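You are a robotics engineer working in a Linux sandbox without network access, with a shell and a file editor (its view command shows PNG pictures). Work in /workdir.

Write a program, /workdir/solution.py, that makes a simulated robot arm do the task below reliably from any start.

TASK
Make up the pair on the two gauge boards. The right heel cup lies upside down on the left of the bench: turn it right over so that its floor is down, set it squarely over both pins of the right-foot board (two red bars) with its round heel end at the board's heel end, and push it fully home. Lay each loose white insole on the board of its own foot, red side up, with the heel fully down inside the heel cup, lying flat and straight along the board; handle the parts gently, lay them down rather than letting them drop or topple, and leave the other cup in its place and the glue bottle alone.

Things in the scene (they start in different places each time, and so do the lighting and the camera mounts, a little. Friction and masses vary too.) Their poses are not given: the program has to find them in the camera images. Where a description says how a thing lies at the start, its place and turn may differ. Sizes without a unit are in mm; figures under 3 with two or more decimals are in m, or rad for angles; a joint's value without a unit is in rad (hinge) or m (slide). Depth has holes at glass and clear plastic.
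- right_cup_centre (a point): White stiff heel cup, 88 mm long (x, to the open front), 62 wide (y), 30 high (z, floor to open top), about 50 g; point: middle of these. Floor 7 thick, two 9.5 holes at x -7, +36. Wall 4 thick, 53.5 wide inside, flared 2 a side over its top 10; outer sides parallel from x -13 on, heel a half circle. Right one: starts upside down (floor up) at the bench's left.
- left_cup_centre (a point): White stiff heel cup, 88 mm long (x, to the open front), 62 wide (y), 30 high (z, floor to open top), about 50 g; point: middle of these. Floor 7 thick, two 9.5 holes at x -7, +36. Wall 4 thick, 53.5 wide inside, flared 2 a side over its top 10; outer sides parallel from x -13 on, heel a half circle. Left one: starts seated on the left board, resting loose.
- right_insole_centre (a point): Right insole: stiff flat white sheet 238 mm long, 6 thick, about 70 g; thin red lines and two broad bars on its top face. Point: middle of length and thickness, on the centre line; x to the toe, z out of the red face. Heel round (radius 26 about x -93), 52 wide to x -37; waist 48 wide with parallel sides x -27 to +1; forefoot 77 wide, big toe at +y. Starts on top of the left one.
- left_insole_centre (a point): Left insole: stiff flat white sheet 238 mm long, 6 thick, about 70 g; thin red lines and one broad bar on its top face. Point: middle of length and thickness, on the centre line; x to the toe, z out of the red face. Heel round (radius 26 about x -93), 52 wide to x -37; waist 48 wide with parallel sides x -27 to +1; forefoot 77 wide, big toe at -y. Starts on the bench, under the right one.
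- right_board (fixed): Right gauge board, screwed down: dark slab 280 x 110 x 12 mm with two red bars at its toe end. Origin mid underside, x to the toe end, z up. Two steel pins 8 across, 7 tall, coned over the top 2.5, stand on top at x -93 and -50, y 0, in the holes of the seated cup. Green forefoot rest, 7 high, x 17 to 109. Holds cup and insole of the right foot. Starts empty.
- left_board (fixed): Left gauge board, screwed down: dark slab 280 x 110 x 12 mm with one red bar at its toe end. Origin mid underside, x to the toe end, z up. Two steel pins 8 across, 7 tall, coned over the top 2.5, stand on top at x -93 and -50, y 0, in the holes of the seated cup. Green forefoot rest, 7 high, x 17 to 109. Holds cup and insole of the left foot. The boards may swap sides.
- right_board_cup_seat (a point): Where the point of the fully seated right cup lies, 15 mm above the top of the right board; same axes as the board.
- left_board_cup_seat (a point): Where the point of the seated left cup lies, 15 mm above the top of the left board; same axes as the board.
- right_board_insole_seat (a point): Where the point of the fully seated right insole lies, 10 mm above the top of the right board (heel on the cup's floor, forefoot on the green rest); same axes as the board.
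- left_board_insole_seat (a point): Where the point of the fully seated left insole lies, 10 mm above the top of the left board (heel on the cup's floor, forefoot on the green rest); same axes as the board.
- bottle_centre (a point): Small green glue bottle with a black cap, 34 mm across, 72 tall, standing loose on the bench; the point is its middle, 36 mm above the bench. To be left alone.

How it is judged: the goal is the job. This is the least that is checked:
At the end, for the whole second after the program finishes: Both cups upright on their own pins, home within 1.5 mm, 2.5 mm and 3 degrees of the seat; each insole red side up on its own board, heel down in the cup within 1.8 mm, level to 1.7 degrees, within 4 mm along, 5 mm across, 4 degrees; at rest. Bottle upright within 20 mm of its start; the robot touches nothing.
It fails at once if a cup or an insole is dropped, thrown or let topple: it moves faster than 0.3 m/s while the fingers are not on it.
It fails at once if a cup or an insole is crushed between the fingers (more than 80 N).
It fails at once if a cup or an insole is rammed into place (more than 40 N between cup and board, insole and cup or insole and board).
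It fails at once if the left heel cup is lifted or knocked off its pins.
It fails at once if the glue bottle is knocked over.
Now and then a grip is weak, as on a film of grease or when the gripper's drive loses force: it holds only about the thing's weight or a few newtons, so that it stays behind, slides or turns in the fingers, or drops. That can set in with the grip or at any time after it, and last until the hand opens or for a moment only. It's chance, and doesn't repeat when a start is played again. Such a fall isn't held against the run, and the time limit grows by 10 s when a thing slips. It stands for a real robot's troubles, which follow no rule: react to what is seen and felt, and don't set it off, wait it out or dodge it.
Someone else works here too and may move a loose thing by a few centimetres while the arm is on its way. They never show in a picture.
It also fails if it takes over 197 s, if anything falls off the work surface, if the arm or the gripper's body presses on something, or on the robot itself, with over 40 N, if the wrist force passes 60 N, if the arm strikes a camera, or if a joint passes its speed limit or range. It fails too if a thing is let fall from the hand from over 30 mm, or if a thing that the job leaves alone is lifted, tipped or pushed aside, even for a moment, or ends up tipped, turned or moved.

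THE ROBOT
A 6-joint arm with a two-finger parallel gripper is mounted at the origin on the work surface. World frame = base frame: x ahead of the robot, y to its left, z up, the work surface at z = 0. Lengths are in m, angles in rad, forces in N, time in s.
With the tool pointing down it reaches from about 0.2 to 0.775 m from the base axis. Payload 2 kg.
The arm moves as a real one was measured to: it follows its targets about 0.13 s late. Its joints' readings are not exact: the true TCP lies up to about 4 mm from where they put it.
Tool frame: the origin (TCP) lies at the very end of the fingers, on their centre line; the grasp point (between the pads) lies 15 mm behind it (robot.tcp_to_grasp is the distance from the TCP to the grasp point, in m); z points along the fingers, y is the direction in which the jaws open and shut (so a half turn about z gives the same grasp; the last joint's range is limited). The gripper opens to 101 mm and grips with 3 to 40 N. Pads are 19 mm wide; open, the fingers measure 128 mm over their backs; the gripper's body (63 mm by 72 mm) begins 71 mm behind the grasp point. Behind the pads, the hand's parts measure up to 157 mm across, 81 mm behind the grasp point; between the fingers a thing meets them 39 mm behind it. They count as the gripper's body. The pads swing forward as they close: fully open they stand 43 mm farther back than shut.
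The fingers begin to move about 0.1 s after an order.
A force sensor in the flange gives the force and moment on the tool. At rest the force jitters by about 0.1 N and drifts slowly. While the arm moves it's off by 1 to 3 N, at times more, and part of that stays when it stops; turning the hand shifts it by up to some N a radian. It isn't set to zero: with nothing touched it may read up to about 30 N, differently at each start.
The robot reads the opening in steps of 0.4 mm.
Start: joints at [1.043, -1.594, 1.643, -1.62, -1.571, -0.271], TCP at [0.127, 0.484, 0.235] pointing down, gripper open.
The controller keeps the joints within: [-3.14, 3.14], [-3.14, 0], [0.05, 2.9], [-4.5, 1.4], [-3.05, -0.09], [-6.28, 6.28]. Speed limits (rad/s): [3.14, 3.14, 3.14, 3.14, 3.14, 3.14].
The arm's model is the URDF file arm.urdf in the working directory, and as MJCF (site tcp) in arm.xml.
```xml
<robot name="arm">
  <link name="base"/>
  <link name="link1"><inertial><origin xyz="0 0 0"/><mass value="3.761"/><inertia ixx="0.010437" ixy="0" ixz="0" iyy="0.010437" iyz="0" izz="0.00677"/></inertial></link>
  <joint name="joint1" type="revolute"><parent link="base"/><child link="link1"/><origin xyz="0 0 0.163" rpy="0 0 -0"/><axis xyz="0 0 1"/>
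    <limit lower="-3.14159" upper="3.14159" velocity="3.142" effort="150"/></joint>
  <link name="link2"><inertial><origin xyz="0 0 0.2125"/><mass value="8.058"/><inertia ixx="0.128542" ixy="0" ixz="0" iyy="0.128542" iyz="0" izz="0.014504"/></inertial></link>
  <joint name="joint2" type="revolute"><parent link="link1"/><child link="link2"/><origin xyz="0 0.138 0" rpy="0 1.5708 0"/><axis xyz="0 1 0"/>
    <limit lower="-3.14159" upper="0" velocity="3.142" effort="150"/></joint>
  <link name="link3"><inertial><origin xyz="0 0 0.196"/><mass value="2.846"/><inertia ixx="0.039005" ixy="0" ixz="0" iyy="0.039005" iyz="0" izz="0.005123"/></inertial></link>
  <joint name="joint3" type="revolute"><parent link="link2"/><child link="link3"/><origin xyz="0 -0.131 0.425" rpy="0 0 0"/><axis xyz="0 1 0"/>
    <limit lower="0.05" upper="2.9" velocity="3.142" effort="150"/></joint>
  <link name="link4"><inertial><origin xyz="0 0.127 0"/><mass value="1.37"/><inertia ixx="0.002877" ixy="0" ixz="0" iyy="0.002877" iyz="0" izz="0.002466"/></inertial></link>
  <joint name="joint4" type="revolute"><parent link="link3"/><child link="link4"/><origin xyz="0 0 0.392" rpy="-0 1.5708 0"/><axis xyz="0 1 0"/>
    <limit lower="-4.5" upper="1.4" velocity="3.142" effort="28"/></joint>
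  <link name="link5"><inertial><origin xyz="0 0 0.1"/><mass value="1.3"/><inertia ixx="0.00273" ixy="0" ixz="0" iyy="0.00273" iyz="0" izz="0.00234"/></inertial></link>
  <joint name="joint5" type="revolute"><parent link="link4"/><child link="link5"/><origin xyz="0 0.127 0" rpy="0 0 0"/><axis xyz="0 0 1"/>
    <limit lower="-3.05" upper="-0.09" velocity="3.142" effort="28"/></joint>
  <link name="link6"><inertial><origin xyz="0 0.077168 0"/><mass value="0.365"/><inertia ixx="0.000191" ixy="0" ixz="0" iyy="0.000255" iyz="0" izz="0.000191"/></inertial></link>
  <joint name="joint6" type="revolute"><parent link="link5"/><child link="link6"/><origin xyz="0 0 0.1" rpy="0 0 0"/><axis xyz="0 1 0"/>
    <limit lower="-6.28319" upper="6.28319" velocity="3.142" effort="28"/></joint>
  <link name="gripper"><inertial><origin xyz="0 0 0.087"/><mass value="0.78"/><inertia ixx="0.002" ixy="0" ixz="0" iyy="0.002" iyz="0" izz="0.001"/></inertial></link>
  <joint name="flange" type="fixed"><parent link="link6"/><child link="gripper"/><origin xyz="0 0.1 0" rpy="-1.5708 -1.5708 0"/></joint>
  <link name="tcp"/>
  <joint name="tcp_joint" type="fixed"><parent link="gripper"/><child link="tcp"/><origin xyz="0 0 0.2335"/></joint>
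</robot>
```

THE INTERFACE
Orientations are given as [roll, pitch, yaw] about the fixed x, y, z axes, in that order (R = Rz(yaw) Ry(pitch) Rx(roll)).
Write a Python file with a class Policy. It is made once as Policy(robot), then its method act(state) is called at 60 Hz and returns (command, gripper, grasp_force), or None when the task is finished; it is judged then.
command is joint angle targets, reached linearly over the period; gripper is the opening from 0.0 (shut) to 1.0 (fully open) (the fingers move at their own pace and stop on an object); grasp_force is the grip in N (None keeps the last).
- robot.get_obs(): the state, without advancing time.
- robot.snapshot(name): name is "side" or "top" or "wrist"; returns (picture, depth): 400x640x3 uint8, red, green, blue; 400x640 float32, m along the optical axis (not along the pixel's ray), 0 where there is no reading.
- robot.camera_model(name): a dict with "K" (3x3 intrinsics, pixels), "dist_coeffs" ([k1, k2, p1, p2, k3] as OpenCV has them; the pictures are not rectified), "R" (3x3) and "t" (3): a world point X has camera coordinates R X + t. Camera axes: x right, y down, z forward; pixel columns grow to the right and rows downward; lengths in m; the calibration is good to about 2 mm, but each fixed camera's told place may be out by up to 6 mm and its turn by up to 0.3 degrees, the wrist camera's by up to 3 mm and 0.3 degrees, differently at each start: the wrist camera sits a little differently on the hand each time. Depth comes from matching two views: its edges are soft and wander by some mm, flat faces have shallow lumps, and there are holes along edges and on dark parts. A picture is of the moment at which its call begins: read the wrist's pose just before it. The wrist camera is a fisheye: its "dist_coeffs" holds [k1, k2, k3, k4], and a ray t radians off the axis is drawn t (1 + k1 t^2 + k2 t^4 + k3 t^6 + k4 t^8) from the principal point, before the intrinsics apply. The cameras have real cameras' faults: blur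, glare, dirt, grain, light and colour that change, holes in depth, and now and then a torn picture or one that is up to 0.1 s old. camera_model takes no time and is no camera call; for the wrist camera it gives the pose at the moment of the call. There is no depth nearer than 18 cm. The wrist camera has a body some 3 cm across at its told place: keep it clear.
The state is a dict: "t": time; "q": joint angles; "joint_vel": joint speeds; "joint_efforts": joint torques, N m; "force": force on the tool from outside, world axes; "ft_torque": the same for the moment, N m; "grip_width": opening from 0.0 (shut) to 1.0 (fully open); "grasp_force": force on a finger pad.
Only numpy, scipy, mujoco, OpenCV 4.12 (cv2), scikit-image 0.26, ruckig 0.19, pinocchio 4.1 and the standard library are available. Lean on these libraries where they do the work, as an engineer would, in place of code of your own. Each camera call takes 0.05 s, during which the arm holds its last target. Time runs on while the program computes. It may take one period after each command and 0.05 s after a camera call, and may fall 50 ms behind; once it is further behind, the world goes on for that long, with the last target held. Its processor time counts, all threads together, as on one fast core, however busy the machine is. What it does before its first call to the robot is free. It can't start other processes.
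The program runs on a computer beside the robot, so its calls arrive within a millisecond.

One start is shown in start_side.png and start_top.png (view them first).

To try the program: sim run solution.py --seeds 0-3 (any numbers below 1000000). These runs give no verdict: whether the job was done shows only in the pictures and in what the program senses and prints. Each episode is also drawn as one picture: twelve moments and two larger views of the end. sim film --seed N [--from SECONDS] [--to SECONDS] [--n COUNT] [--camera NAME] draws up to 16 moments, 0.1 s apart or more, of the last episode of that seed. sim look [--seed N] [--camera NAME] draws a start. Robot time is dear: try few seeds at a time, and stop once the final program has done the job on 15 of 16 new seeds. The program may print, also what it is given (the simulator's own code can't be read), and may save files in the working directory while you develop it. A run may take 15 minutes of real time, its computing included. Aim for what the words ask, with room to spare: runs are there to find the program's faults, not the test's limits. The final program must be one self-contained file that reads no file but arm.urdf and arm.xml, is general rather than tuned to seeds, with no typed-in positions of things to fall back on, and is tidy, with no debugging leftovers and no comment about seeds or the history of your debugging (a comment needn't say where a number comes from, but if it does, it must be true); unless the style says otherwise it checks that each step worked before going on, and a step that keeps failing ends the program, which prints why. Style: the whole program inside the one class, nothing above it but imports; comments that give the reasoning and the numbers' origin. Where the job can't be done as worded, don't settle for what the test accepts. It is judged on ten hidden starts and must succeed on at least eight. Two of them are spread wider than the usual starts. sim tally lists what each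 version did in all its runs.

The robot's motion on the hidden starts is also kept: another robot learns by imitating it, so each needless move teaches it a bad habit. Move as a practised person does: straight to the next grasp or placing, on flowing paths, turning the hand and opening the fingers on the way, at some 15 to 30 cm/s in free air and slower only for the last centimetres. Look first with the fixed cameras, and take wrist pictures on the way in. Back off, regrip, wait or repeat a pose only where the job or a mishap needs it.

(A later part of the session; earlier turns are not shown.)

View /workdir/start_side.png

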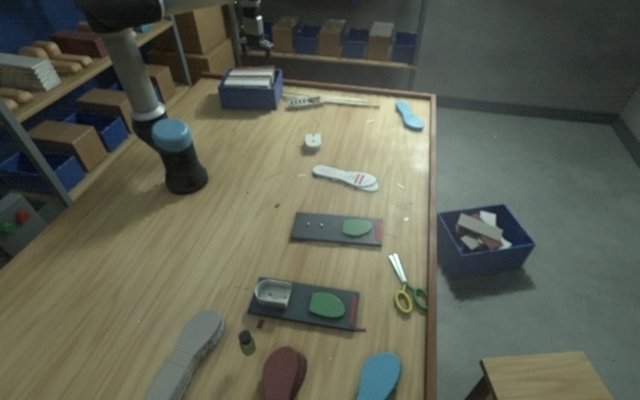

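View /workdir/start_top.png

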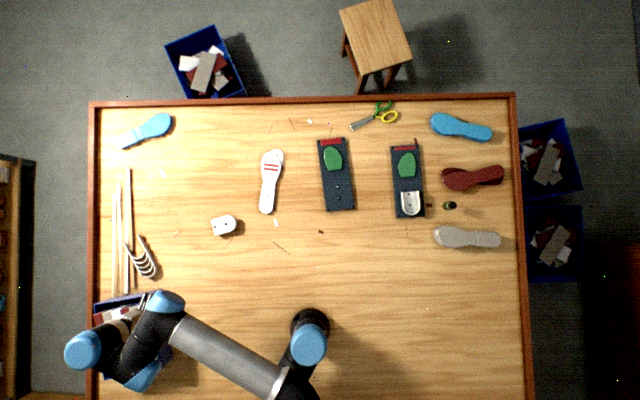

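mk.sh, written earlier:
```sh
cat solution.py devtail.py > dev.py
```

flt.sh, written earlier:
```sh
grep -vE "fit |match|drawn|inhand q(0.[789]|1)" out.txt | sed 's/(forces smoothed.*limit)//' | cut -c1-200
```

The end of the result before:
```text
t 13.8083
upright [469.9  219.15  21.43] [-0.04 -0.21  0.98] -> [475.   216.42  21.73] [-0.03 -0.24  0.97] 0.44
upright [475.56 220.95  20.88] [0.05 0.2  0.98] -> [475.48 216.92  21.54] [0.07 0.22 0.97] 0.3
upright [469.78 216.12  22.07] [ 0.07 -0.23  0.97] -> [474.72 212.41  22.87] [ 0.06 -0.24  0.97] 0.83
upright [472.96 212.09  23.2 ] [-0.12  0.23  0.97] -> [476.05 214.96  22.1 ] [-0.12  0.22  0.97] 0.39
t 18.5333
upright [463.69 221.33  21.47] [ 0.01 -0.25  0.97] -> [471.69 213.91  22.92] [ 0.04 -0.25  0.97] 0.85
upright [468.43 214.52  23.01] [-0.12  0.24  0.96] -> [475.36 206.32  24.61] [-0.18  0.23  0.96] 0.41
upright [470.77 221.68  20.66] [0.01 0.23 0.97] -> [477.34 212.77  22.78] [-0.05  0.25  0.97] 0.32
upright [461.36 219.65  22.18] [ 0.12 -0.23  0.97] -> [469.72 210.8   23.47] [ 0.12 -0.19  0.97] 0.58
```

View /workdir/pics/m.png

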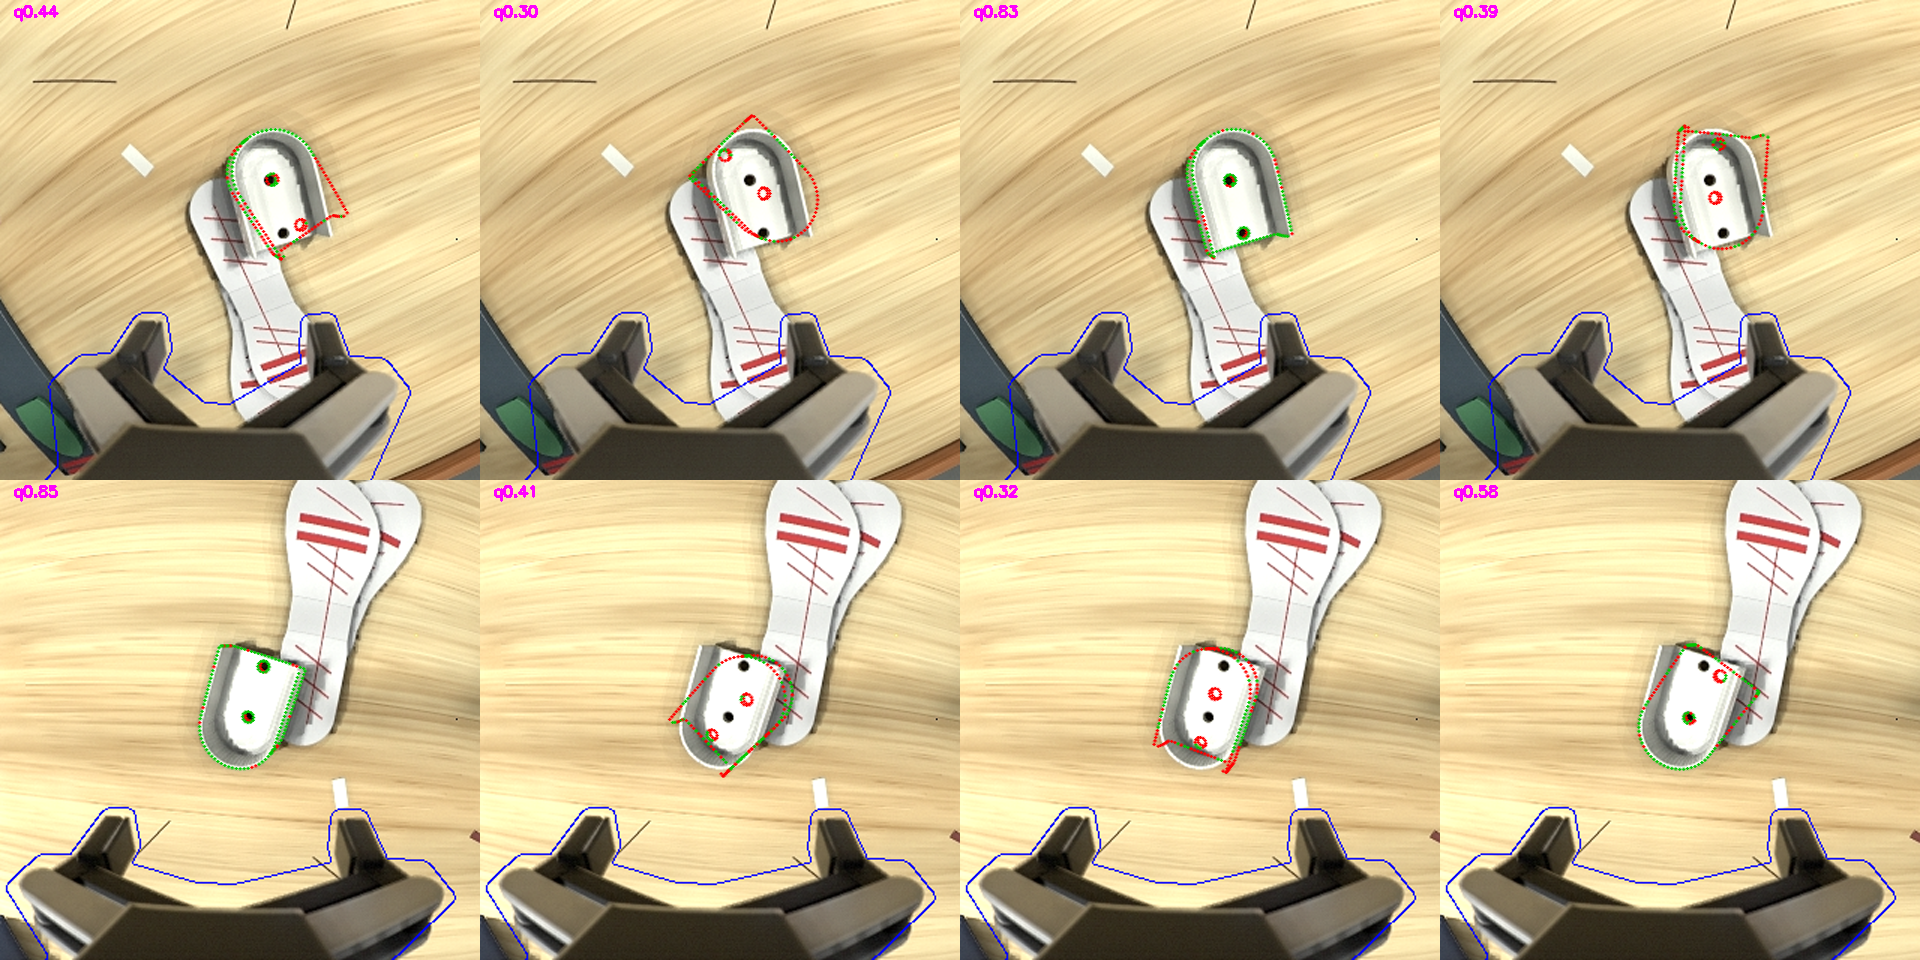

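```bash
cd /workdir && wc -l solution.py && sed -n 1,420p solution.py
```

```bash
cd /workdir && sed -n 420,800p solution.py
```

```bash
cd /workdir && sed -n 800,1200p solution.py; cat devtail.py droptail.py flt.sh mk.sh
```

```text
1287 solution.py
import os
import time
from collections import deque
from types import SimpleNamespace

import cv2
import mujoco
import numpy as np
import ruckig
from scipy import fft
from scipy.ndimage import map_coordinates
from scipy.optimize import least_squares
from scipy.spatial.transform import Rotation


class Policy:
    """Turns the right heel cup over, seats it on its pins and lays both insoles.

    The hand cannot come at the cup from below, so the cup makes two quarter
    turns about the jaws' axis and stands on its open front between them.

    Things are found roughly by matching their relief to the depth pictures
    (which glare does not spoil), then finely by fitting their outlines to wrist
    pictures. The last picture before a grasp or a placing is taken close by, and
    a held part is measured by the same camera as its seat, so the errors of the
    arm and of the camera's mount drop out.

    The job is one generator that yields once a control period; long
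    computations yield as well, so the arm keeps moving while they run.
    Poses are 4x4 matrices in a frame whose z = 0 is the bench as last seen.
    A hand "vector" is x, y, z, yaw, tilt, roll in the arm's own frame: yaw points
    to the camera's side of the hand, and positive tilt lowers that side.
    """

    MM = 0.001
    PERIOD = 1 / 60
    SPEED, TURN_RATE = 0.27, 1.2    # m/s and rad/s in free air
    # Fitted to logged moves: the arm's 0.13 s lag is a delay and a first-order lag.
    DELAY, LAG = 0.055, 0.075
    STROKE = 0.101                  # the gripper's full opening
    GRIP = 18.0                     # N: over 20 times a part's weight, far below crushing
    CELL = 0.004                    # of height maps: about one pixel of the top camera
    REACH = 0.8                     # parts are only looked for where the arm can get at them
    BARS = {1: (53, 69), -1: (61,)}  # mm: x of the right and left insoles' 8 mm bars, from wrist pictures
    TRIES = 5                       # mishaps allowed for each part

    class Mishap(Exception):
        """A step went wrong in a way that looking and trying again may mend."""

    class Blocked(Mishap):
        """The hand or the part in it met something."""

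    class Lost(Mishap):
        """The part is no longer where it was believed to be."""

    class GiveUp(Exception):
        """The job cannot go on."""

    def __init__(self, robot):
        cv2.setNumThreads(1)
        self.robot = robot
        here = os.path.dirname(os.path.abspath(__file__))
        path = "arm.xml" if os.path.exists("arm.xml") else os.path.join(here, "arm.xml")
        self.arm = mujoco.MjModel.from_xml_path(path)
        self.arm_data = mujoco.MjData(self.arm)
        self.shapes = {"cup": self.cup_shape(),
                       "right insole": self.insole_shape(1), "left insole": self.insole_shape(-1),
                       "right board": self.board_shape(1), "left board": self.board_shape(-1)}
        self.rests = self.cup_rests()
        self.reliefs = self.make_reliefs()
        self.lenses = {}
        self.pose = {}                  # where each thing is believed to be
        self.level = np.eye(4)          # bench frame -> arm frame
        self.held = None                # name of the part in the fingers
        self.strokes = []
        self.opening, self.grip = self.STROKE, self.GRIP
        self.forces = deque(maxlen=20)
        self.steps = self.job()

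    def act(self, state):
        self.state, self.now, self.began = state, state["t"], time.process_time()
        self.hand = self.forward(state["q"])
        self.forces.append(self.hand[:3, :3].T @ state["force"])    # its bias turns with the tool
        try:
            next(self.steps)
        except StopIteration:
            return None
        except self.GiveUp as why:
            print(f"Stopped: {why}")
            return None
        wanted = self.inverse(self.matrix(self.target()), self.joints, 2)
        step = 2.4 * max(self.now - self.sent, self.PERIOD)         # 3/4 of the joints' speed limit
        self.joints = self.joints + np.clip(wanted - self.joints, -step, step)
        self.joints = np.clip(self.joints, *(self.arm.jnt_range + [0.02, -0.02]).T)
        self.sent = self.now
        return self.joints, self.opening / self.STROKE, self.grip

    # ------------------------------------------------------------------ the job

    def job(self):
        self.joints, self.sent = np.array(self.state["q"]), self.now
        self.aim = self.vector(self.hand, np.zeros(6))
        yield from self.survey()
        for name in ("cup", "right insole", "left insole"):
            yield from self.bring_home(name)
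        yield from self.finish_strokes()
        print("Done: the cup and both insoles were seen on their seats.")

    def bring_home(self, name):
        """Picks and places a part until it is seen on its seat."""
        mishap, count = None, 0
        while True:
            try:
                if mishap:
                    yield from self.recover(name, mishap)
                    mishap = None
                plan = yield from self.approach(name)
                if self.is_home(name, self.pose[name]):     # it fell into place
                    return
                yield from self.grasp(name, plan)
                yield from self.place(name, plan)
                if plan.final:
                    yield from self.check_seated(name)
                    return
            except self.Mishap as why:
                mishap, count = why, count + 1
                print(f"{self.now:.1f} s, {name}: {why}")
                self.halt()
                if count > self.TRIES:
                    raise self.GiveUp(f"the {name} went wrong {count} times, last: {why}")

    def seat(self, name):
        """The pose of a part that is home, from the figures in the task."""
        if name == "cup":       # holes at -7 and 36 on pins at -93 and -50
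            return self.pose["right board"] @ self.frame(-0.086, 0, 0.027)
        # Heel and cup are concentric at x = -6; a millimetre more keeps the heel off the back wall.
        return self.pose[self.board_of(name)] @ self.frame(-0.005, 0, 0.022)

    @staticmethod
    def board_of(name):
        return "left board" if name == "left insole" else "right board"

    def approach(self, name):
        """Goes to a stand-off, looks from there, and returns the plan for the part as it then lies."""
        plan = self.plan(name)
        for _ in range(4):
            self.opening = max(plan.opening, self.opening if plan.in_place else 0)
            yield from self.travel(plan.standoff, skip=name if plan.in_place else None)
            yield from self.settle()
            yield from self.look_at(name)
            before, plan = plan, self.plan(name)
            if self.gap(plan.standoff, before.standoff) < 0.04:
                return plan
        raise self.Mishap("it does not stay where it was seen")

    def grasp(self, name, plan):
        """Curves in from the stand-off, the correction well ahead of the descent, and takes hold."""
        self.opening = plan.opening
        self.stroke(self.goal(plan.standoff))
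        yield from self.finish_strokes(0.35)
        self.stroke(self.goal(plan.grasp), speed=0.12)
        yield from self.finish_strokes(0.05, limit=8)
        yield from self.close(plan.width)
        self.held, self.in_hand, self.width = name, plan.in_hand, plan.width

    def close(self, width):
        """Shuts the fingers, which must stop at the part's width and bear on it."""
        self.opening, self.grip = 0.0, self.GRIP
        widths, start = deque(maxlen=4), self.now
        while self.now - start < 1.5:
            yield
            widths.append(self.state["grip_width"] * self.STROKE)
            if widths[-1] < width - 0.005:
                raise self.Mishap("the fingers closed on nothing")
            if self.now - start > 0.25 and np.ptp(widths) < 0.0003 and self.state["grasp_force"] > 0.5:
                break
        if abs(widths[-1] - width) > 0.0025:        # the pads give about 1 mm on an insole's thin edges
            raise self.Mishap(f"the fingers stopped at {widths[-1] / self.MM:.0f} mm")
        if self.state["grasp_force"] < self.GRIP / 2:
            raise self.Mishap("the grip is weak")

    def hand_for(self, pose, height):
        """The hand's pose that brings the held part to the given height above pose."""
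        in_hand = self.in_hand
        if self.held != "cup":
            # The hand levels an insole that has pitched in the pads, but only by 15 degrees: more
            # would put a corner of the fingertips under its sole. What it is laid on does the rest.
            pads = np.array([0, 0, -self.set_back(self.width) - 0.002])
            anchor = self.moved(np.linalg.inv(in_hand), pads)
            yaw, pitch, roll = self.vector(in_hand, np.zeros(6))[3:]
            in_hand = self.matrix([0, 0, 0, yaw, np.clip(pitch, -0.26, 0.26), roll])
            in_hand[:3, 3] = pads - in_hand[:3, :3] @ anchor
        return self.frame(0, 0, height) @ pose @ np.linalg.inv(in_hand)

    def place(self, name, plan):
        """Carries the held part to just above its next place, aims it there and lays it down."""
        # An insole's heel waits above the cup's rim (23 over its floor), the cup above the pins (7).
        hover = 0.031 if name != "cup" else 0.016 if plan.final else 0.010
        pins = 0.007 if name == "cup" and plan.final else 0
        goal = self.seat(name) if plan.final else plan.spot
        yield from self.travel(self.hand_for(goal, hover), on_rise=self.check_lift)
        for tweak in self.tweaks(name, plan):
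            goal = yield from self.line_up(name, plan, hover)
            try:
                yield from self.lower(goal @ tweak, pins, 0.003 if plan.final else 0.0016)
                break
            except self.Blocked as why:
                print(f"{self.now:.1f} s, {name}: {why}")
                self.stroke(self.goal(self.hand_for(goal, hover)), speed=0.08)
        else:
            raise self.Mishap("it does not go down into its place")
        # After the first quarter turn the fingers open wider, to swing round the standing cup.
        yield from self.release(goal, 0.012 if plan.final else 0.028)

    def tweaks(self, name, plan):
        """Changes to the part's goal for the first try at laying it down and for each retry."""
        if plan.final:      # the camera judges worst along the board, which it looks along
            return [self.frame(x * self.MM, 0, 0) for x in ((0, 1.5, -1.5) if name == "cup" else (0, 1.5, 2.5))]
        if self.rest_of(plan.spot).name != "end":
            return [self.frame(0, 0, 0)] * 2
        # Standing, the cup has its weight 8 mm from the floor's edge and 42 up. It may be let go
        # leaning 10 degrees that way, but from 2.5 the other way it rocks back and over. So it is
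        # stood on the floor's edge; if the rim touches first, it stops high and is leant further.
        edge = self.frame(0.044, 0, -0.015)
        return [edge @ self.frame(0, 0, 0, 0, -np.radians(lean)) @ np.linalg.inv(edge) for lean in (1.5, 5.5, 9)]

    def line_up(self, name, plan, hover):
        """Measures the held part and its place in one picture, starts the correction, returns the place."""
        for _ in range(4):
            yield from self.settle()
            shot = yield from self.shoot()
            seen = yield from self.locate_in_hand(shot)
            if plan.final:
                seen &= yield from self.locate_board(self.board_of(name), shot)
            goal = self.seat(name) if plan.final else plan.spot
            if not seen:
                continue
            if not self.can_set_down(goal):
                raise self.Mishap("it has turned too far in the fingers")
            self.stroke(self.goal(self.hand_for(goal, hover)))
            if self.gap(shot.hand, self.hand_for(goal, hover)) < 0.014:
                return goal
        raise self.Mishap("it could not be lined up with its place")

    def lower(self, goal, pins, slack):
        """Quickly to 3 mm short of the first thing that can be touched, then by feel to within slack."""
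        yield from self.finish_strokes(0.2)
        self.stroke(self.goal(self.hand_for(goal, pins + 0.003)), speed=0.08)
        yield from self.finish_strokes(0.12, limit=6)
        floor = self.goal(self.hand_for(goal, 0))[2]
        short = (yield from self.press(floor, 0.002, push=10 if pins else 7)) - floor
        self.note("pressed", short)
        if short > slack:
            raise self.Blocked(f"it stopped {short / self.MM:.0f} mm above its place")

    def release(self, pose, margin):
        """Opens the fingers round the part lying at pose and returns once they are off it."""
        self.pose[self.held], self.held = pose, None
        self.opening, start = self.width + margin, self.now
        while self.state["grip_width"] * self.STROKE < self.width + 0.004:
            if self.now - start > 2:
                raise self.GiveUp("the fingers do not open")
            yield
        self.zero_force()       # the load coming off is no collision

    def check_lift(self):
        """While the part can still be put straight back, checks that it sits in the hand as planned."""
        yield from self.finish_strokes(0.35)
        planned = self.in_hand
        shot = yield from self.shoot()
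        seen = yield from self.locate_in_hand(shot)
        if not seen or self.gap(planned, self.in_hand) > 0.009 or self.state["grasp_force"] < self.GRIP / 2:
            raise self.Mishap("it is not held firmly")

    def check_seated(self, name):
        """Rises from the seat and compares part and board in one picture."""
        self.stroke(self.aim + [0, 0, 0.045, 0, 0, 0], speed=0.15)
        yield from self.finish_strokes(0.12)
        for _ in range(3):
            shot = yield from self.shoot()
            yield from self.locate_board(self.board_of(name), shot, under=name)
            pose, quality = yield from self.fit_lying(name, shot, self.seat(name))
            # Half of a seated insole's outline is white on white, so less of it is asked for.
            if quality > 0.4 and self.is_home(name, pose):
                self.pose[name] = pose
                return
            yield from self.settle()
        if quality > 0.55:
            self.pose[name] = pose
            raise self.Mishap("it lies beside its seat")
        raise self.Lost("it is not seen lying on its seat")

    def is_home(self, name, pose):
        """Whether pose is within the task's limits of the seat, less a margin for measuring."""
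        off = np.linalg.inv(self.seat(name)) @ pose
        off = np.append(off[:3, 3] / self.MM, np.degrees(Rotation.from_matrix(off[:3, :3]).as_rotvec()))
        if abs(off[0]) < 30: self.note("home", off[:3] / 1000, off[3:])
        # The cup can only be down if the pins are in its holes, so its height tells most.
        limits = [2.5, 2.5, 1.5, 2.5, 2.5, 3] if name == "cup" else [2.5, 3.5, 1.5, 1.5, 1.3, 3]
        return bool(np.all(np.abs(off) < limits))

    def recover(self, name, mishap):
        """Gets back to an open hand and a part lying at a known place."""
        if self.held:
            yield from self.put_down(name)
            return
        self.opening = max(self.opening, self.state["grip_width"] * self.STROKE + 0.014, 0.06)
        if isinstance(mishap, self.Lost):
            yield from self.find_again(name)
        else:
            start = self.now
            while self.now - start < 0.3:       # the fingers let go before the hand moves
                yield
            if isinstance(mishap, self.Blocked):
                self.stroke(self.goal(np.linalg.inv(self.level) @ self.hand @ self.frame(0, 0, -0.03)))

    def put_down(self, name):
        """Lays a badly held part down to take it afresh: an insole where it came from, the cup on
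        the face it is nearest to. With a light grip the bench can level it before the fingers open."""
        yield from self.settle()
        shot = yield from self.shoot()
        yield from self.locate_in_hand(shot)
        spot = self.pose[name]
        if name == "cup":
            now = shot.hand @ self.in_hand
            x, y = self.bare_bench(name, now)
            spots = [self.on_bench(x, y, self.heading(now @ rest.axes), rest.axes)
                     for rest in sorted(self.rests.values(), key=lambda rest: -(now @ rest.axes)[2, 2])[:2]]
            spot = next((spot for spot in spots if self.can_set_down(spot)), spots[0])
        yield from self.travel(self.hand_for(spot, 0.012))
        yield from self.finish_strokes()
        self.grip = self.GRIP / 3
        yield from self.press(self.goal(self.hand_for(spot, 0))[2], 0.012, push=6)
        yield from self.release(spot, 0.018)

    def find_again(self, name):
        """Looks down on where a part was lost; failing that, asks the fixed cameras where to look."""
        place = self.pose[name][:2, 3]
        for attempt in range(3):
            if attempt:
                shots = [(yield from self.shoot())] + self.fixed_shots()
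                guesses = yield from self.guesses(name, shots, None)
                if len(guesses) < attempt:
                    break
                place = guesses[attempt - 1][:2, 3]
            # From 0.13 m up, with the hand 30 mm past it, the camera has the place well in view.
            view = self.matrix([*place, 0.13, self.aim[3], 0, 0]) @ self.frame(-0.03, 0, 0)
            yield from self.travel(view)
            yield from self.settle()
            for _ in range(2):
                if (yield from self.search(name, (yield from self.shoot()), (*place, 0.18))):
                    return
        raise self.GiveUp(f"the {name} is lost, or lies in a way the hand cannot take it")

    def note(self, *what):
        pass

    # ----------------------------------------------------------------- planning

    def plan(self, name):
        """Chooses the grasp for a part as it lies, and where it goes next."""
        pose = self.pose[name]
        if name != "cup":
            # Straight down on the waist, toward its front end where the weight is, with the
            # camera over the heel. The tips stay 2 mm above whatever the insole lies on.
            options = [(self.frame(0, 0, 0, np.pi), [-0.011, 0, -0.001], 0, 0.048, None)]
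        else:
            rest = self.rest_of(pose)
            options = [(rest.axes, rest.tip, tilt, rest.width, then) for tilt, then in rest.moves]
        for axes, tip, tilt, width, then in options:
            hand = axes @ self.matrix([0, 0, 0, 0, np.radians(tilt), 0])
            hand[:3, 3] = tip + hand[:3, 2] * self.set_back(width)
            grasp = pose @ hand
            if name == "cup":       # fallen beside something, it is taken higher up its walls
                tips = self.moved(grasp, np.vstack([self.tip_points(width - 0.024), self.tip_points(width + 0.018)]))
                buried = self.sample(cv2.dilate(self.terrain(name), self.disc(0.008)), tips) + 0.002 - tips[:, 2]
                grasp = self.frame(0, 0, np.clip(buried.max(), 0, 0.012)) @ grasp
                hand = np.linalg.inv(pose) @ grasp
            near = self.gap(np.linalg.inv(self.level) @ self.hand, grasp, radius=0) < 0.05
            plan = SimpleNamespace(grasp=grasp, in_hand=np.linalg.inv(hand), width=width,
                                   opening=width + (0.018 if name == "cup" else 0.012),
                                   final=then is None, spot=None, in_place=False)
            if name == "cup" and near:
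                plan.in_place = abs(self.goal(grasp)[3] - self.aim[3]) < 0.3 and rest is self.rests["end"]
            # From 45 mm back the part is beyond the 18 cm within which the camera has no depth.
            back = 0.02 if plan.in_place else 0.045
            plan.standoff = grasp @ self.frame(0, 0, -back)
            if then is not None:
                # Set down so that the hand swings across the line to the arm's base: that needs least reach.
                x, y = self.bare_bench(name, pose)
                plan.spot = self.on_bench(x, y, np.arctan2(y, x) + np.pi / 2,
                                          axes @ self.frame(0, 0, 0, 0, -np.radians(then)))
            goal = self.seat(name) if plan.final else plan.spot
            if self.can_reach(grasp, name) and self.can_reach(goal @ hand, name):
                return plan
        raise self.GiveUp(f"the {name} lies where the hand cannot take it")

    def bare_bench(self, name, pose):
        """The nearest place to pose with room for the cup and in easy reach."""
        bare = cv2.dilate(self.terrain(name), self.disc(0.05)) < 0.004
        radius = np.hypot(self.map_x, self.map_y)
        cost = np.hypot(self.map_x - pose[0, 3], self.map_y - pose[1, 3])
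        cost[~bare | (radius < 0.4) | (radius > 0.72)] = np.inf
        if np.isinf(cost.min()):
            raise self.GiveUp("there is no bare bench to turn the cup on")
        return self.map_x.flat[cost.argmin()], self.map_y.flat[cost.argmin()]

    def on_bench(self, x, y, yaw, axes):
        """The pose of the cup lying on the bench with the last of axes up and the first along yaw."""
        pose = self.frame(x, y, 0, yaw) @ axes.T
        pose[2, 3] = -self.moved(pose, self.shapes["cup"].edges[:, 0])[:, 2].min()
        return pose

    def can_set_down(self, pose):
        """Whether the held part can be brought to pose with the fingertips still above its underside."""
        hand = self.hand_for(pose, 0)
        underside = self.moved(pose, self.shapes[self.held].edges[:, 0])[:, 2].min()
        clear = self.held != "cup" or self.moved(hand, self.tip_points(self.width))[:, 2].min() > underside + 0.001
        return clear and self.can_reach(hand, self.held)
```

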